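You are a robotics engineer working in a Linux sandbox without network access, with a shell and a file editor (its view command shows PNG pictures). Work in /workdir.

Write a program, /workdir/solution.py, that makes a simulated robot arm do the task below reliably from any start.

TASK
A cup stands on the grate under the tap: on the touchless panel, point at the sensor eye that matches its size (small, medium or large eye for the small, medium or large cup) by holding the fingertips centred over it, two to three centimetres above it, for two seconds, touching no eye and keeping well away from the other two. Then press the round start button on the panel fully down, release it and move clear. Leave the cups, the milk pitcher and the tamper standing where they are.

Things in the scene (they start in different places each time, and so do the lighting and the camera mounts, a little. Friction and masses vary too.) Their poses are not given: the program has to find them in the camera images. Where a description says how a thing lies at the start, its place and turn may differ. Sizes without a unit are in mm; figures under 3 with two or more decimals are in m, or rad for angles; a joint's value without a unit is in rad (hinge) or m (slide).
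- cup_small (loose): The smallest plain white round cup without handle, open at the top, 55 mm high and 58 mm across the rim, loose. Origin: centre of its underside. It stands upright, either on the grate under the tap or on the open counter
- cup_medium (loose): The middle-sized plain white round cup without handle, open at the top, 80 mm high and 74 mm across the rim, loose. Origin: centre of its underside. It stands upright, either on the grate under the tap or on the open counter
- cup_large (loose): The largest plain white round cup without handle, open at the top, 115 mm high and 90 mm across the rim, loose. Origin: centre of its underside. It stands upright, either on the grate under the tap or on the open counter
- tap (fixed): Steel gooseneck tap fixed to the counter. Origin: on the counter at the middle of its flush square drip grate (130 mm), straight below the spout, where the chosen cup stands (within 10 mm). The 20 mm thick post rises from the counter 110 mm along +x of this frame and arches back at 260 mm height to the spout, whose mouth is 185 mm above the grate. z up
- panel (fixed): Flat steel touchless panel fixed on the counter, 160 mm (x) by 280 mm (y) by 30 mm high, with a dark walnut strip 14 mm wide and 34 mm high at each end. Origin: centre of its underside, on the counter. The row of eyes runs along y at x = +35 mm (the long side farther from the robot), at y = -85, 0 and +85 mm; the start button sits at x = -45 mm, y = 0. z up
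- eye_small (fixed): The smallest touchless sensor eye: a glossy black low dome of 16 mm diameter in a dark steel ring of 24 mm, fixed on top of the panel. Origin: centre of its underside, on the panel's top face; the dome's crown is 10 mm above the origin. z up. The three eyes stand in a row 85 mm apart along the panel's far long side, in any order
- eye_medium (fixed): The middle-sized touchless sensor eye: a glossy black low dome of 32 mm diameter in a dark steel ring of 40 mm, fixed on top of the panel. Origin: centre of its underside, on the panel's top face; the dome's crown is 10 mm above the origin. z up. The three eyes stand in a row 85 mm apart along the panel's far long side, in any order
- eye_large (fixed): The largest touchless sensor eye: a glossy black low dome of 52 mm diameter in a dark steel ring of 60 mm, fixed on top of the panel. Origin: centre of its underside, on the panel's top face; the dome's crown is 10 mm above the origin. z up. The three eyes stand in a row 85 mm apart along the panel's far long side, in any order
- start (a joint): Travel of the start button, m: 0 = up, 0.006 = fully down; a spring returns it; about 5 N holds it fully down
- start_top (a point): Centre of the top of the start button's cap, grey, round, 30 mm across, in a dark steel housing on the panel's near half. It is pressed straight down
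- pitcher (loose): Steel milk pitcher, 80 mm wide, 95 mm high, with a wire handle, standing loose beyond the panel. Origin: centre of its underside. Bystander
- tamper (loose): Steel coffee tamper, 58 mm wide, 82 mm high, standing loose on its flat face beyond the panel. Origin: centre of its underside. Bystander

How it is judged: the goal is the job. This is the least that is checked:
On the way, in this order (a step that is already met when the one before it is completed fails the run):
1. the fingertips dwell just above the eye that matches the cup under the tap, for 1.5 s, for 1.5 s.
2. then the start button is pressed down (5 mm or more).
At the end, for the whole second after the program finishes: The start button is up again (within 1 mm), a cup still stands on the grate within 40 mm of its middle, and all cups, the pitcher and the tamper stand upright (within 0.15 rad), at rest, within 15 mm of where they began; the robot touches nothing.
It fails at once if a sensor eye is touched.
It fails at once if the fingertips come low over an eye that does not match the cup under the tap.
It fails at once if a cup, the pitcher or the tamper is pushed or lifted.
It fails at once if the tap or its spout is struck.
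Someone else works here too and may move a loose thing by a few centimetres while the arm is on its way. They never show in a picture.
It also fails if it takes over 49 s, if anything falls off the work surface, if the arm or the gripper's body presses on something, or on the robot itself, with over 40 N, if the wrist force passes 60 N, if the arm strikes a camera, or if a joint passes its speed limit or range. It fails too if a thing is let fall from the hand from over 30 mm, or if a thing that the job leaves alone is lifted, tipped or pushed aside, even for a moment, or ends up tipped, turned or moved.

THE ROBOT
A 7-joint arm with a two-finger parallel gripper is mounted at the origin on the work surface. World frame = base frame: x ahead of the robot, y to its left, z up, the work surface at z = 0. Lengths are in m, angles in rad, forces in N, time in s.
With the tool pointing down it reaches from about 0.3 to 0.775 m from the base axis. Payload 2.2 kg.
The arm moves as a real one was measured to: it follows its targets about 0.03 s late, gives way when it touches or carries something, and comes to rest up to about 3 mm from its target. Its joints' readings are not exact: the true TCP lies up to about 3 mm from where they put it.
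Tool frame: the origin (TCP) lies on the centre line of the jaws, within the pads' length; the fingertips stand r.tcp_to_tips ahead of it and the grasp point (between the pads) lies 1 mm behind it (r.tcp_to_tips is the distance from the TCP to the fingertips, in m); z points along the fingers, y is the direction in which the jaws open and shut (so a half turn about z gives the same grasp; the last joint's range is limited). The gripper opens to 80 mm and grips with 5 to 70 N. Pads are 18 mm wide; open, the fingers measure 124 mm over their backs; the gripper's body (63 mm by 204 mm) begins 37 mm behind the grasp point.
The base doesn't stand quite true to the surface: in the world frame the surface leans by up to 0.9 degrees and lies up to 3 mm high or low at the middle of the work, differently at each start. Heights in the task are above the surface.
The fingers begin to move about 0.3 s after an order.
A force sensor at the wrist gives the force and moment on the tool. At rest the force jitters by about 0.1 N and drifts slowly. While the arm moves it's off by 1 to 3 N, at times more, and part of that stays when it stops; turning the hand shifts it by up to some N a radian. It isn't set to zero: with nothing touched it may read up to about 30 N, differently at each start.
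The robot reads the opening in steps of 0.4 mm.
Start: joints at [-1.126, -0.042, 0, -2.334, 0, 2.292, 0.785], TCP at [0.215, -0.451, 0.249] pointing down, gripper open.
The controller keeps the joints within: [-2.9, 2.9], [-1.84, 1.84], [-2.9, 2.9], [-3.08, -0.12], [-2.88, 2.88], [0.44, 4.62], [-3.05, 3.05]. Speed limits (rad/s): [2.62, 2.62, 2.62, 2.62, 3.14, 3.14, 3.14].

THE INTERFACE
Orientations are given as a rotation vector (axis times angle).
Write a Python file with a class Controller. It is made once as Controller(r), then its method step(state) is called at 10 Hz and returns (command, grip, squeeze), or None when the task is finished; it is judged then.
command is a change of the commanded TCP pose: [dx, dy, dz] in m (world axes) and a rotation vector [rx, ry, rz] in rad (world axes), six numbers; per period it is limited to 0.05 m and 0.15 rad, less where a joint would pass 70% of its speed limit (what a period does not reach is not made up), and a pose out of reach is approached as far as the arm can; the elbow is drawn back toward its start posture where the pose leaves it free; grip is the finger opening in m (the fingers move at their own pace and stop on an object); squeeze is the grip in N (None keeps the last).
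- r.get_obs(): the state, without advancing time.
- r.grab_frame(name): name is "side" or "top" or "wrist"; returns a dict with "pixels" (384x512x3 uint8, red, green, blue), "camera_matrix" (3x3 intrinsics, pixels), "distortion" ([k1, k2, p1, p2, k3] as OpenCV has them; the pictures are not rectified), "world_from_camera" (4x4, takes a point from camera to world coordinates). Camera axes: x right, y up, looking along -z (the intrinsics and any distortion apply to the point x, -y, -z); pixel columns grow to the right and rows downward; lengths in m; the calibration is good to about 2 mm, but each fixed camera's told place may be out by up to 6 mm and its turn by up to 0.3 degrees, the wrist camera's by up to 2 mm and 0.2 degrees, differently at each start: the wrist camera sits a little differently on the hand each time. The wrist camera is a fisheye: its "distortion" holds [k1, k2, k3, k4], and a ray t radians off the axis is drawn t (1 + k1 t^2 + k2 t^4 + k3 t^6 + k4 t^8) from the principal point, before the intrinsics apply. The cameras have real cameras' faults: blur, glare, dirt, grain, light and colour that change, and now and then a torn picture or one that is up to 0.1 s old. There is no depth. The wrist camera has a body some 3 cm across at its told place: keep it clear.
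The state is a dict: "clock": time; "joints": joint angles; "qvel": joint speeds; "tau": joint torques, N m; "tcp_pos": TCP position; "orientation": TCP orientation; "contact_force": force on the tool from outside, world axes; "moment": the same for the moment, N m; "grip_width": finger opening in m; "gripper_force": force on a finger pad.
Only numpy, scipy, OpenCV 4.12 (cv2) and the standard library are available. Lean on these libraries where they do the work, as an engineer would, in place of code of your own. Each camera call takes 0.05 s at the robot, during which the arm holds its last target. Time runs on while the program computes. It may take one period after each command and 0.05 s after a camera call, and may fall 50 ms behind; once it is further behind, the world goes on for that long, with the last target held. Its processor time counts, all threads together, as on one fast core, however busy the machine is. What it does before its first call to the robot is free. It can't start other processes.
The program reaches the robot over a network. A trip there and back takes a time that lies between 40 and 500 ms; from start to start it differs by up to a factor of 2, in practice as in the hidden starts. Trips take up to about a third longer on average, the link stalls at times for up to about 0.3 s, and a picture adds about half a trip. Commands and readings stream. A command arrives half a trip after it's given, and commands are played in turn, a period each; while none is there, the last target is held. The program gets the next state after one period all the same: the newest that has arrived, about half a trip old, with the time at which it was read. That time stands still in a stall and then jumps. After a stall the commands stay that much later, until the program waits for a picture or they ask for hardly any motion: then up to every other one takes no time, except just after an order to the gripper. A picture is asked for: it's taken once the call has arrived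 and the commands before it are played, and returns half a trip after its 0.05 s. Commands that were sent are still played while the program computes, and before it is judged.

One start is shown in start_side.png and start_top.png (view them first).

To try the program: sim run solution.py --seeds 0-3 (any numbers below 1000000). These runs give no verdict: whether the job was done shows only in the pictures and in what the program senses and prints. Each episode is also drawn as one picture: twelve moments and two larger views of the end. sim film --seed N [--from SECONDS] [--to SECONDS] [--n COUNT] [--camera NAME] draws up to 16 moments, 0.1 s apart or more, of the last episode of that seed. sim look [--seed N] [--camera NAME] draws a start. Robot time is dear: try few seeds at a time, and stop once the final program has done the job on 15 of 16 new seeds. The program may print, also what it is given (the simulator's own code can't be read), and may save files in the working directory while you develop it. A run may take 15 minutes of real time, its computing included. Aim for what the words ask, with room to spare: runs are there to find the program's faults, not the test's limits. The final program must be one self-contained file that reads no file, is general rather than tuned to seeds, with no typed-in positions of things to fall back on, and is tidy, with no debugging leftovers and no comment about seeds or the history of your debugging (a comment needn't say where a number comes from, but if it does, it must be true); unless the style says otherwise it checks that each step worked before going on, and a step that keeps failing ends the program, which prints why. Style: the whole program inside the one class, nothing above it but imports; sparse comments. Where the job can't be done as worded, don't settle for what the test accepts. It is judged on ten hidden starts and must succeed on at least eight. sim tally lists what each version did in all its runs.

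View /workdir/start_side.png

View /workdir/start_top.png

```bash
cd /workdir; ls -la; sim --help; sim run --help; sim look --help; nproc; python3 -c "import cv2, scipy; print(cv2.__version__, scipy.__version__)"
```

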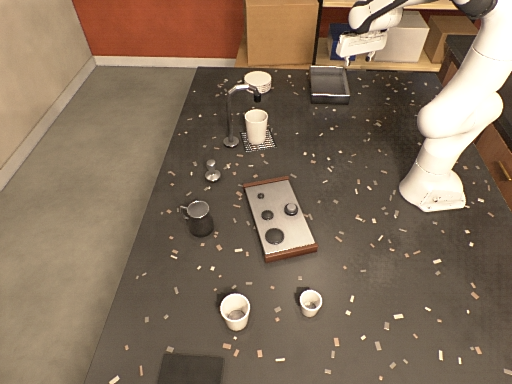

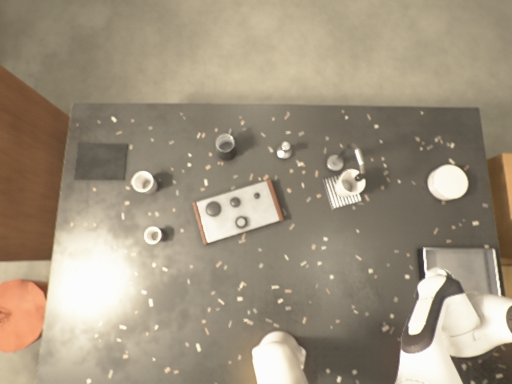

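```text
total 508
drwxr-xr-x  3 agent agent   4096 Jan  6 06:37 .
drwxr-xr-x 23 root  root    4096 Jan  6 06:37 ..
drwxr-xr-x  2 agent agent   4096 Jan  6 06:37 pics
-rw-r--r--  1 agent agent 283773 Jan  1  1970 start_side.png
-rw-r--r--  1 agent agent 220072 Jan  1  1970 start_top.png
usage: sim [-h] {run,look,film,tally} ...

positional arguments:
  {run,look,film,tally}

options:
  -h, --help            show this help message and exit
usage: sim run [-h] [--seeds SEEDS] [--film] program

positional arguments:
  program

options:
  -h, --help     show this help message and exit
  --seeds SEEDS
  --film
usage: sim look [-h] [--seed SEED] [--camera CAMERA]

options:
  -h, --help       show this help message and exit
  --seed SEED
  --camera CAMERA
4
4.12.0 1.16.1
```

```bash
cd /workdir; for s in 1 2 3 4 5 6; do sim look --seed $s; done; sim look --seed 1 --camera wrist; ls pics
```

```text
picture: /workdir/pics/look_1.png
picture: /workdir/pics/look_2.png
picture: /workdir/pics/look_3.png
picture: /workdir/pics/look_4.png
picture: /workdir/pics/look_5.png
picture: /workdir/pics/look_6.png
picture: /workdir/pics/look_7.png
look_1.png
look_2.png
look_3.png
look_4.png
look_5.png
look_6.png
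look_7.png
```

```bash
cd /workdir; python3 -c "
import cv2,numpy as np
for i in range(1,8): print(cv2.imread(f'pics/look_{i}.png').shape)
"
```

View /workdir/pics/look_1.png

View /workdir/pics/look_7.png

```text
(384, 512, 3)
(384, 512, 3)
(384, 512, 3)
(384, 512, 3)
(384, 512, 3)
(384, 512, 3)
(384, 512, 3)
```

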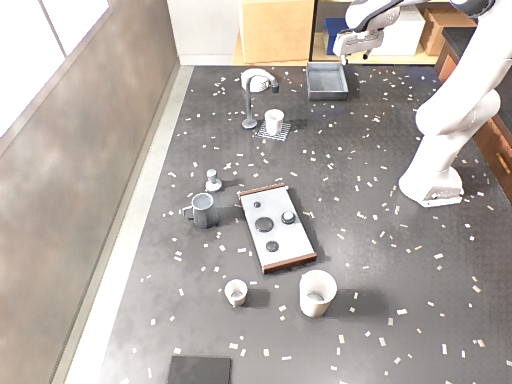

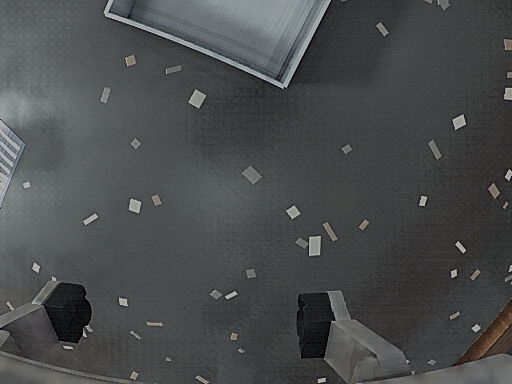

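```bash
cd /workdir; for s in 1 2 3 4 5 6; do sim look --seed $s --camera top; done >/dev/null; python3 -c "
import cv2,numpy as np
a=[cv2.imread(f'pics/look_{i}.png') for i in range(1,7)]
b=[cv2.imread(f'pics/look_{i}.png') for i in range(8,14)]
cv2.imwrite('m1.png',np.vstack([np.hstack(a[:3]),np.hstack(a[3:])]))
cv2.imwrite('m2.png',np.vstack([np.hstack(b[:3]),np.hstack(b[3:])]))
"
```

View /workdir/m1.png

View /workdir/m2.png

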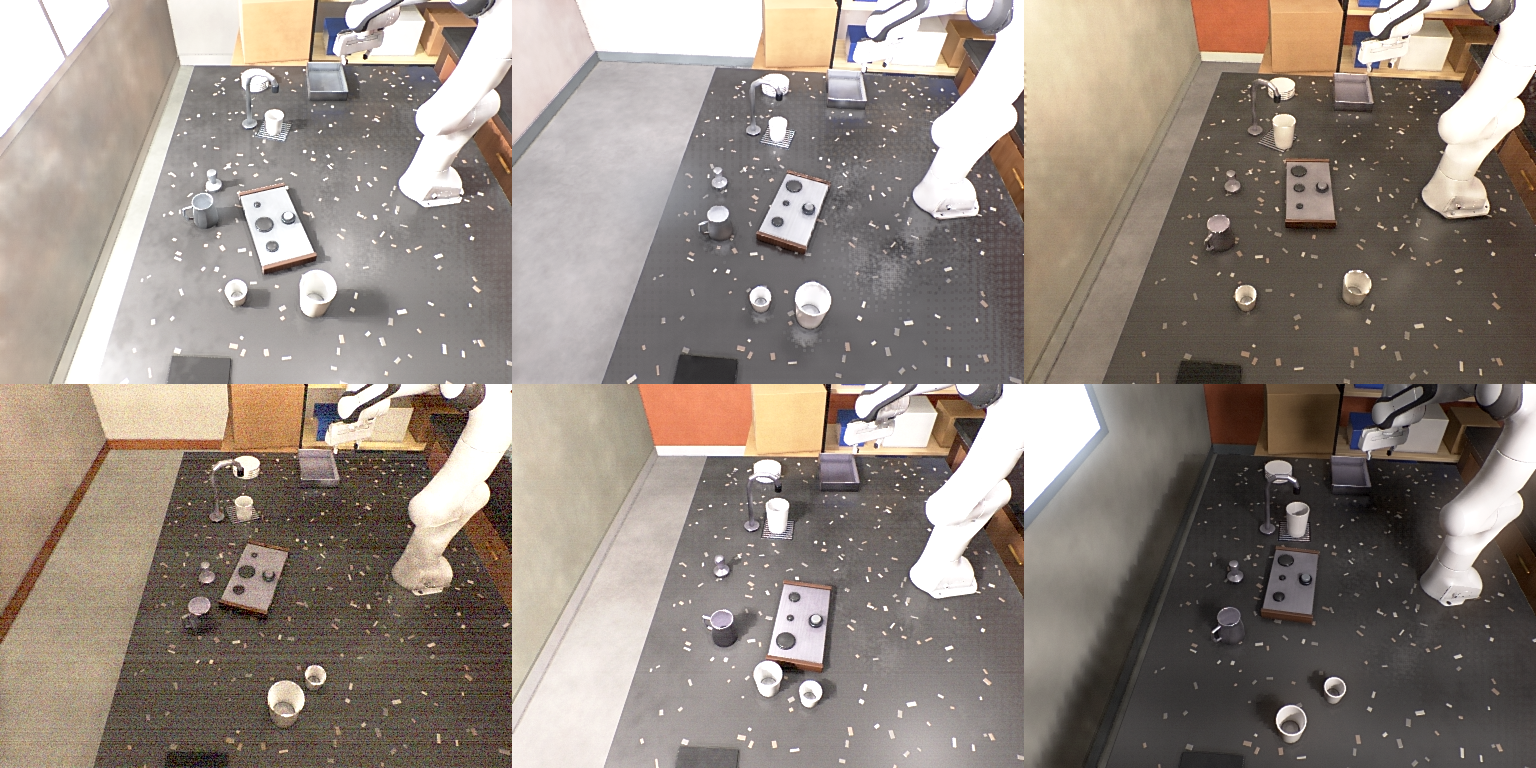

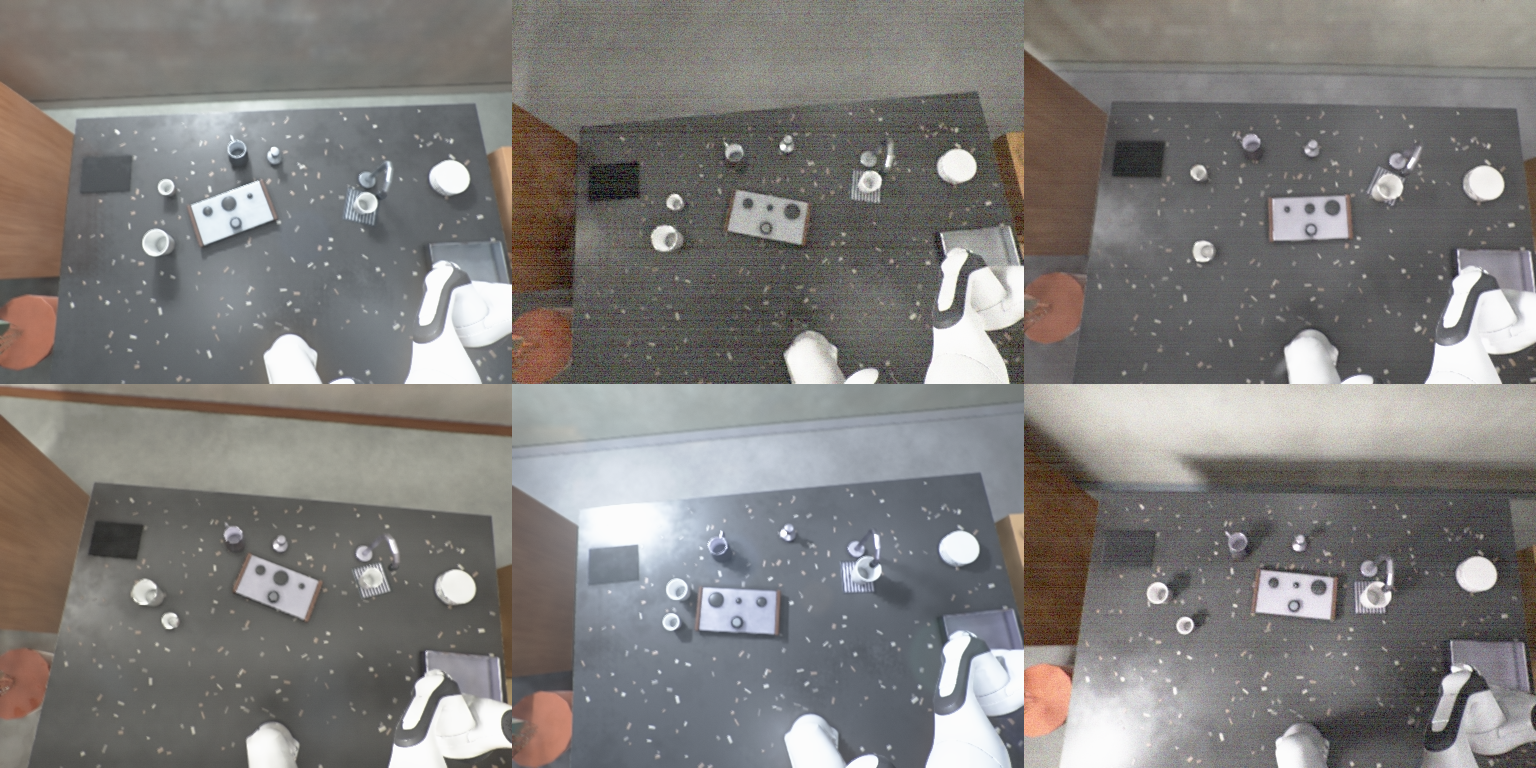

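```bash
cd /workdir; mkdir -p data; cat > probe0.py <<'E'
import numpy as np, pickle, time
class Controller:
    def __init__(s,r):
        s.r=r
    def step(s,st):
        np.set_printoptions(precision=4,suppress=True)
        print(st, s.r.tcp_to_tips, [a for a in dir(s.r) if not a.startswith('_')])
        for n in ('side','top','wrist'):
            f=s.r.grab_frame(n)
            print(n,{k:v for k,v in f.items() if k!='pixels'}, s.r.get_obs()['clock'])
        return None
E
sim run probe0.py --seeds 0
```

```text
seed 0: ran (1.67 s)
  peaks (forces smoothed over 0.04 s; joint_speed as a share of its limit): {'wrist_N': 0.03, 'joint_speed': 0.0}
  printed:
    {'clock': 0.0, 'joints': array([-1.1261, -0.0418,  0.0001, -2.3359,  0.    ,  2.2921,  0.7854]), 'qvel': array([-0.0022, -0.0006, -0.0018,  0.0003,  0.0008,  0.0034,  0.0006]), 'tau': array([ -0.0949, -27.1193,  -0.1192,  21.7211,   0.4744,   2.5931,
             0.0948]), 'tcp_pos': array([ 0.2148, -0.4507,  0.2485]), 'orientation': array([-2.6558,  1.6763,  0.0025]), 'contact_force': array([ 2.3978,  4.5977, -7.7005]), 'moment': array([ 0.1407, -0.0116,  0.0342]), 'gripper_force': 0.0, 'grip_width': 0.08058} 0.008 ['Unreachable', 'get_obs', 'grab_frame', 'tcp_to_tips']
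    side {'camera_matrix': array([[347.904,   0.   , 258.196],
           [  0.   , 347.456, 191.476],
           [  0.   ,   0.   ,   1.   ]]), 'distortion': array([-0.0541,  0.0611, -0.001 , -0.0001, -0.0206]), 'world_from_camera': array([[-0.9971,  0.0654, -0.038 ,  0.5333],
           [-0.0742, -0.7505,  0.6566,  0.8295],
           [ 0.0145,  0.6576,  0.7532,  0.9217],
           [ 0.    ,  0.    ,  0.    ,  1.    ]])} 0.0917
    top {'camera_matrix': array([[314.16 ,   0.   , 259.564],
           [  0.   , 313.648, 193.812],
           [  0.   ,   0.   ,   1.   ]]), 'distortion': array([-0.054 ,  0.0604, -0.0001,  0.0004, -0.0197]), 'world_from_camera': array([[-0.0249,  0.9762, -0.2155,  0.3298],
           [-0.9996, -0.0266, -0.005 ,  0.0725],
           [-0.0106,  0.2153,  0.9765,  1.1798],
           [ 0.    ,  0.    ,  0.    ,  1.    ]])} 0.2167
    wrist {'camera_matrix': array([[335.44,   0.  , 255.5 ],
           [  0.  , 335.2 , 191.5 ],
           [  0.  ,   0.  ,   1.  ]]), 'distortion': array([-0.012,  0.   ,  0.   ,  0.   ]), 'world_from_camera': array([[-0.9026,  0.4008,  0.1568,  0.2273],
           [-0.4304, -0.8411, -0.3276, -0.5313],
           [ 0.0006, -0.3631,  0.9317,  0.3315],
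           [ 0.    ,  0.    ,  0.    ,  1.    ]])} 0.3583
1 run
```

```bash
cd /workdir; cat > probe1.py <<'E'
import numpy as np, pickle, time, os
from scipy.spatial.transform import Rotation as R
class Controller:
    def __init__(s,r):
        s.r=r; s.g=s.run(); s.log=[]
    def step(s,st):
        s.st=st
        return next(s.g,None)
    def grab(s,n,tag):
        f=s.r.grab_frame(n); f['name']=n; f['tag']=tag; f['st']=s.r.get_obs(); s.log.append(f)
    def move(s,p,yaw,n):
        Rt=R.from_euler('z',yaw)*R.from_euler('x',np.pi)
        dp=np.array(p)-s.p; dr=(Rt*s.R.inv()).as_rotvec()
        w=np.sin(np.pi*(np.arange(n)+.5)/n); w/=w.sum()
        for k in w: yield np.r_[dp*k,dr*k],0.0,20
        s.p=np.array(p); s.R=Rt
    def run(s):
        s.p=np.array(s.st['tcp_pos']); s.R=R.from_rotvec(s.st['orientation'])
        for i in range(3):
            for n in ('side','top'): s.grab(n,'start')
        yield from s.move([0.28,-0.40,0.34],-0.8,8)
        for tag,p,n in (('A',[0.50,-0.27,0.34],14),('B',[0.53,0.0,0.32],14)):
            yield from s.move(p,0,n)
            for i in range(3): yield np.zeros(6),0.0,20
            s.grab('wrist',tag); s.grab('wrist',tag)
            print(s.log[-1]['st']['clock'],s.log[-1]['st']['tcp_pos']-s.p)
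        k=len(os.listdir('data'))
        pickle.dump(s.log,open('data/p%d.pkl'%time.time_ns(),'wb'))
E
for s in 0 1 2 4 5 6; do sim run probe1.py --seeds $s; mv data/p1*.pkl data/s$s.pkl; done; ls data pics
```

```text
seed 0: ran (6.84 s, 0.09 s of it while the program computed)
  peaks (forces smoothed over 0.04 s; joint_speed as a share of its limit): {'wrist_N': 1.89, 'joint_speed': 0.17}
  printed:
    3.4917 [ 0.00030439 -0.00055574 -0.00054209]
    5.4333 [-0.0005995  -0.00056474  0.00012672]
seed 0 drawn, picture: /workdir/pics/film_2_0.png
1 run
seed 1: ran (6.9 s)
  peaks (forces smoothed over 0.04 s; joint_speed as a share of its limit): {'wrist_N': 1.87, 'joint_speed': 0.17}
  printed:
    3.5917 [ 0.00025509 -0.00064542 -0.00054513]
    5.575 [-0.00059964 -0.00060006  0.00012906]
seed 1 drawn, picture: /workdir/pics/film_3_1.png
1 run
seed 2: ran (7.38 s, 0.07 s of it while the program computed)
  peaks (forces smoothed over 0.04 s; joint_speed as a share of its limit): {'wrist_N': 4.19, 'joint_speed': 0.18}
  printed:
    3.8583 [ 0.00022999 -0.00069317 -0.00053896]
    5.9833 [-5.06711272e-04 -6.87310207e-04  5.49815153e-05]
seed 2 drawn, picture: /workdir/pics/film_4_2.png
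1 run
seed 4: ran (7.04 s)
  peaks (forces smoothed over 0.04 s; joint_speed as a share of its limit): {'wrist_N': 5.68, 'joint_speed': 0.24}
  printed:
    3.5833 [ 0.00029055 -0.00058045 -0.00055187]
    5.7167 [-0.00057213 -0.00056024  0.00011342]
seed 4 drawn, picture: /workdir/pics/film_5_4.png
1 run
seed 5: ran (7.23 s)
  peaks (forces smoothed over 0.04 s; joint_speed as a share of its limit): {'wrist_N': 1.89, 'joint_speed': 0.17}
  printed:
    3.8917 [ 0.00022859 -0.00069693 -0.00054498]
    5.9 [-0.00060005 -0.00062411  0.000125  ]
seed 5 drawn, picture: /workdir/pics/film_6_5.png
1 run
seed 6: ran (7.06 s, 0.07 s of it while the program computed)
  peaks (forces smoothed over 0.04 s; joint_speed as a share of its limit): {'wrist_N': 3.87, 'joint_speed': 0.2}
  printed:
    3.7 [ 0.0003074  -0.00055411 -0.00054251]
    5.6667 [-0.00059717 -0.00058354  0.00013063]
seed 6 drawn, picture: /workdir/pics/film_7_6.png
1 run
data:
s0.pkl
s1.pkl
s2.pkl
s4.pkl
s5.pkl
s6.pkl

pics:
film_2_0.png
film_3_1.png
film_4_2.png
film_5_4.png
film_6_5.png
film_7_6.png
look_1.png
look_10.png
look_11.png
look_12.png
look_13.png
look_2.png
look_3.png
look_4.png
look_5.png
look_6.png
look_7.png
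look_8.png
look_9.png
```

```bash
cd /workdir; python3 -c "
import cv2,numpy as np,pickle
for tag,i in (('A',6),('B',8)):
  a=[pickle.load(open(f'data/s{s}.pkl','rb'))[i]['pixels'][...,::-1] for s in (0,1,2,4,5,6)]
  cv2.imwrite(f'm{tag}.png',np.vstack([np.hstack(a[:3]),np.hstack(a[3:])]))
"
```

View /workdir/mA.png

View /workdir/mB.png

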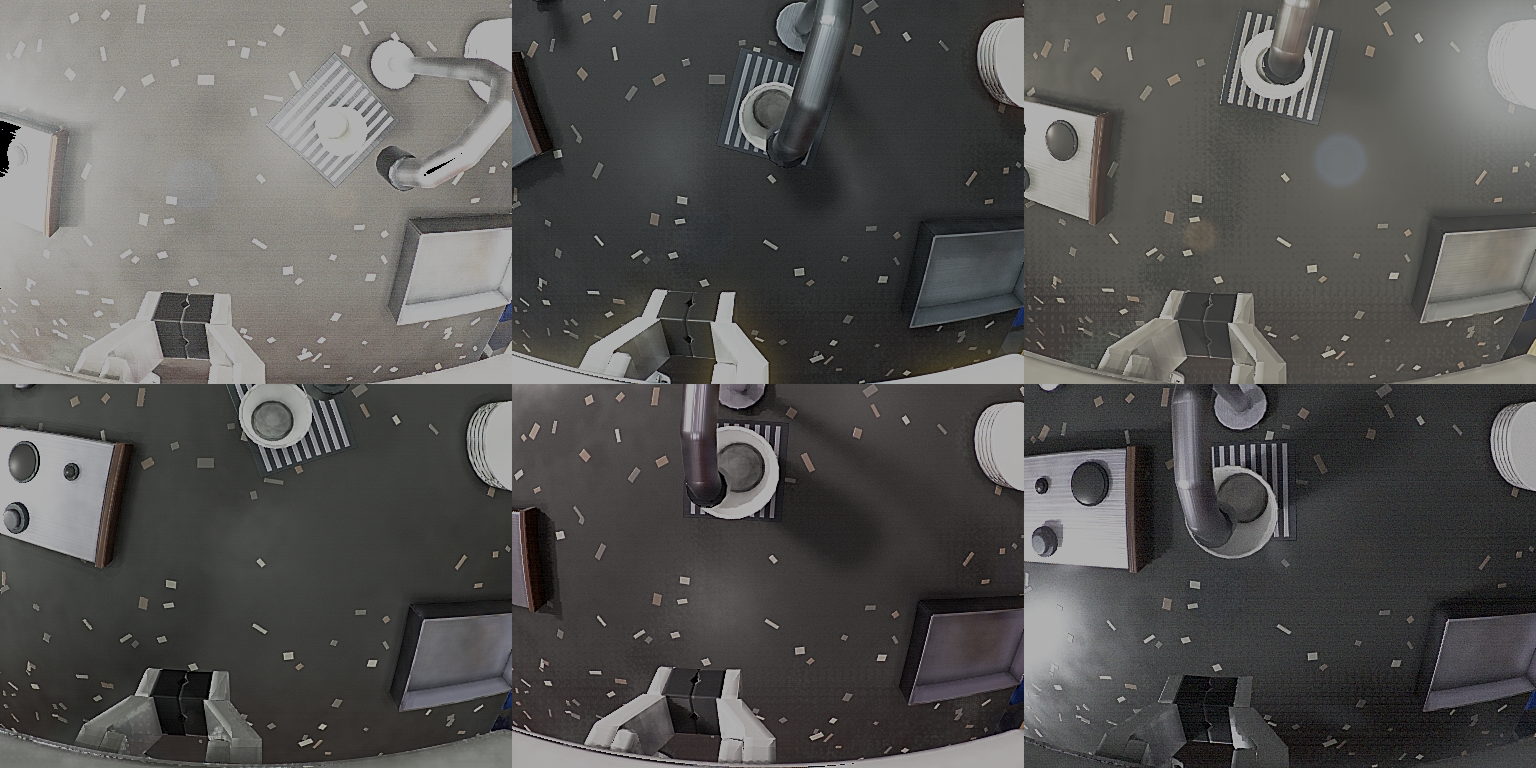

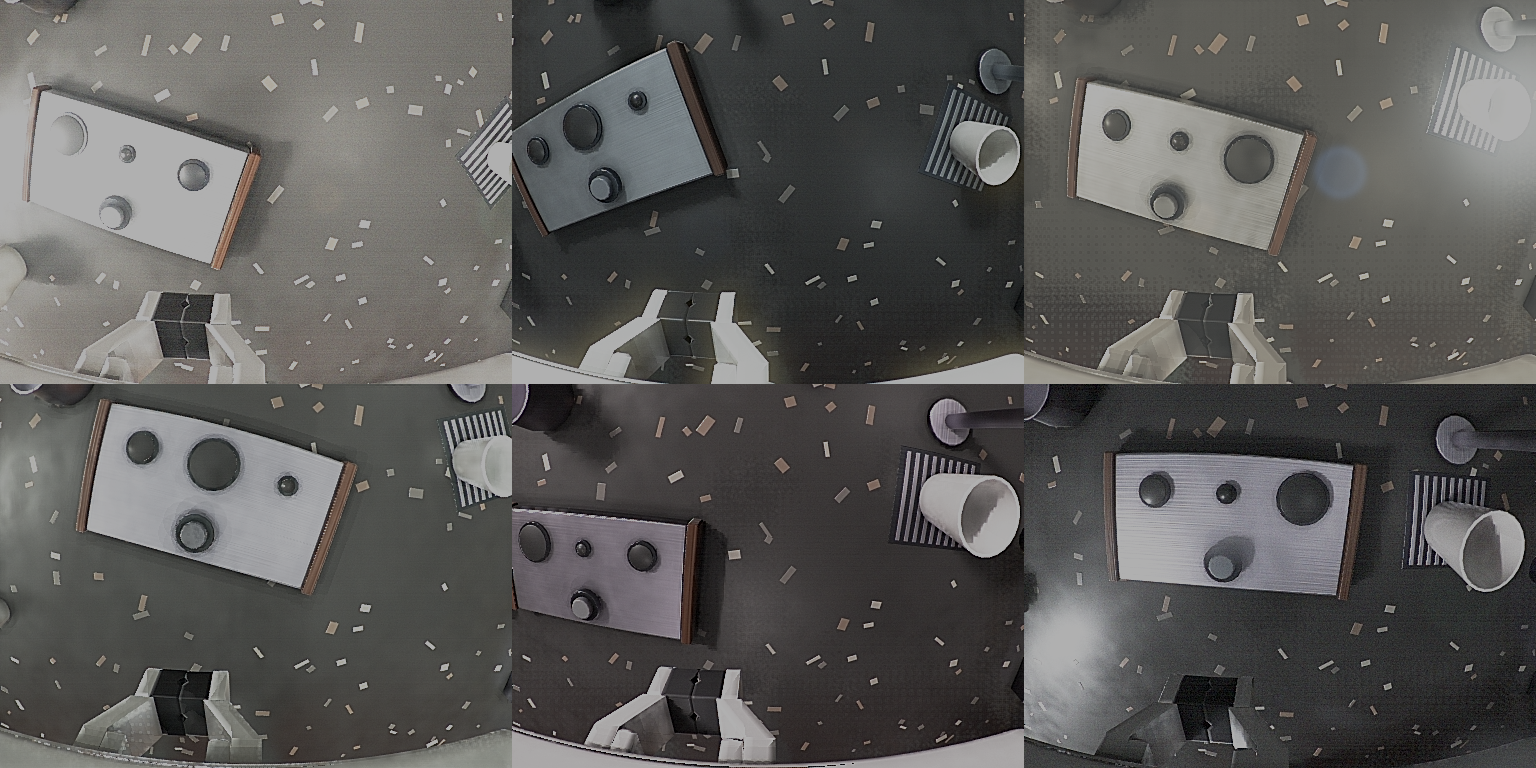

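```bash
cd /workdir; cat > u.py <<'E'
import cv2,numpy as np,pickle
def load(s): return pickle.load(open(f'data/s{s}.pkl','rb'))
def proj(f,P):
    T=f['world_from_camera']; c=(P-T[:3,3])@T[:3,:3]*[1,-1,-1]
    K=f['camera_matrix']; d=f['distortion']
    if len(d)==4:
        rho=np.hypot(c[...,0],c[...,1])+1e-9; t=np.arctan2(rho,c[...,2])
        xy=c[...,:2]*(t*(1+d[0]*t*t)/rho)[...,None]
        return xy*[K[0,0],K[1,1]]+K[:2,2]
    return cv2.projectPoints(c.reshape(-1,3),np.zeros(3),np.zeros(3),K,d)[0].reshape(P.shape[:-1]+(2,))
def ortho(f,c,z,half,res):
    g=np.arange(-half,half,res); X,Y=np.meshgrid(c[0]-g,c[1]-g,indexing='ij')
    uv=proj(f,np.dstack([X,Y,0*X+z])).astype('f4')
    return cv2.remap(f['pixels'],uv,None,cv2.INTER_CUBIC)[...,::-1]
E
python3 -c "
from u import *
L=load(6); L4=load(4); L5=load(5)
up=lambda f,x,y,w:cv2.resize(f['pixels'][y:y+w,x:x+w,::-1],(500,500),interpolation=cv2.INTER_CUBIC)
a=[ortho(L[8],(.55,0),.03,.2,.0008),ortho(L4[8],(.58,0.03),.03,.2,.0008),ortho(L5[8],(.56,-.29),0,.15,.0006)]
b=[up(L5[8],30,140,110),up(L5[8],370,40,140),up(L[6],0,60,130)]
cv2.imwrite('m1.png',np.vstack([np.hstack([x[:500,:500] for x in a]),np.hstack(b)]))
"
```

View /workdir/m1.png

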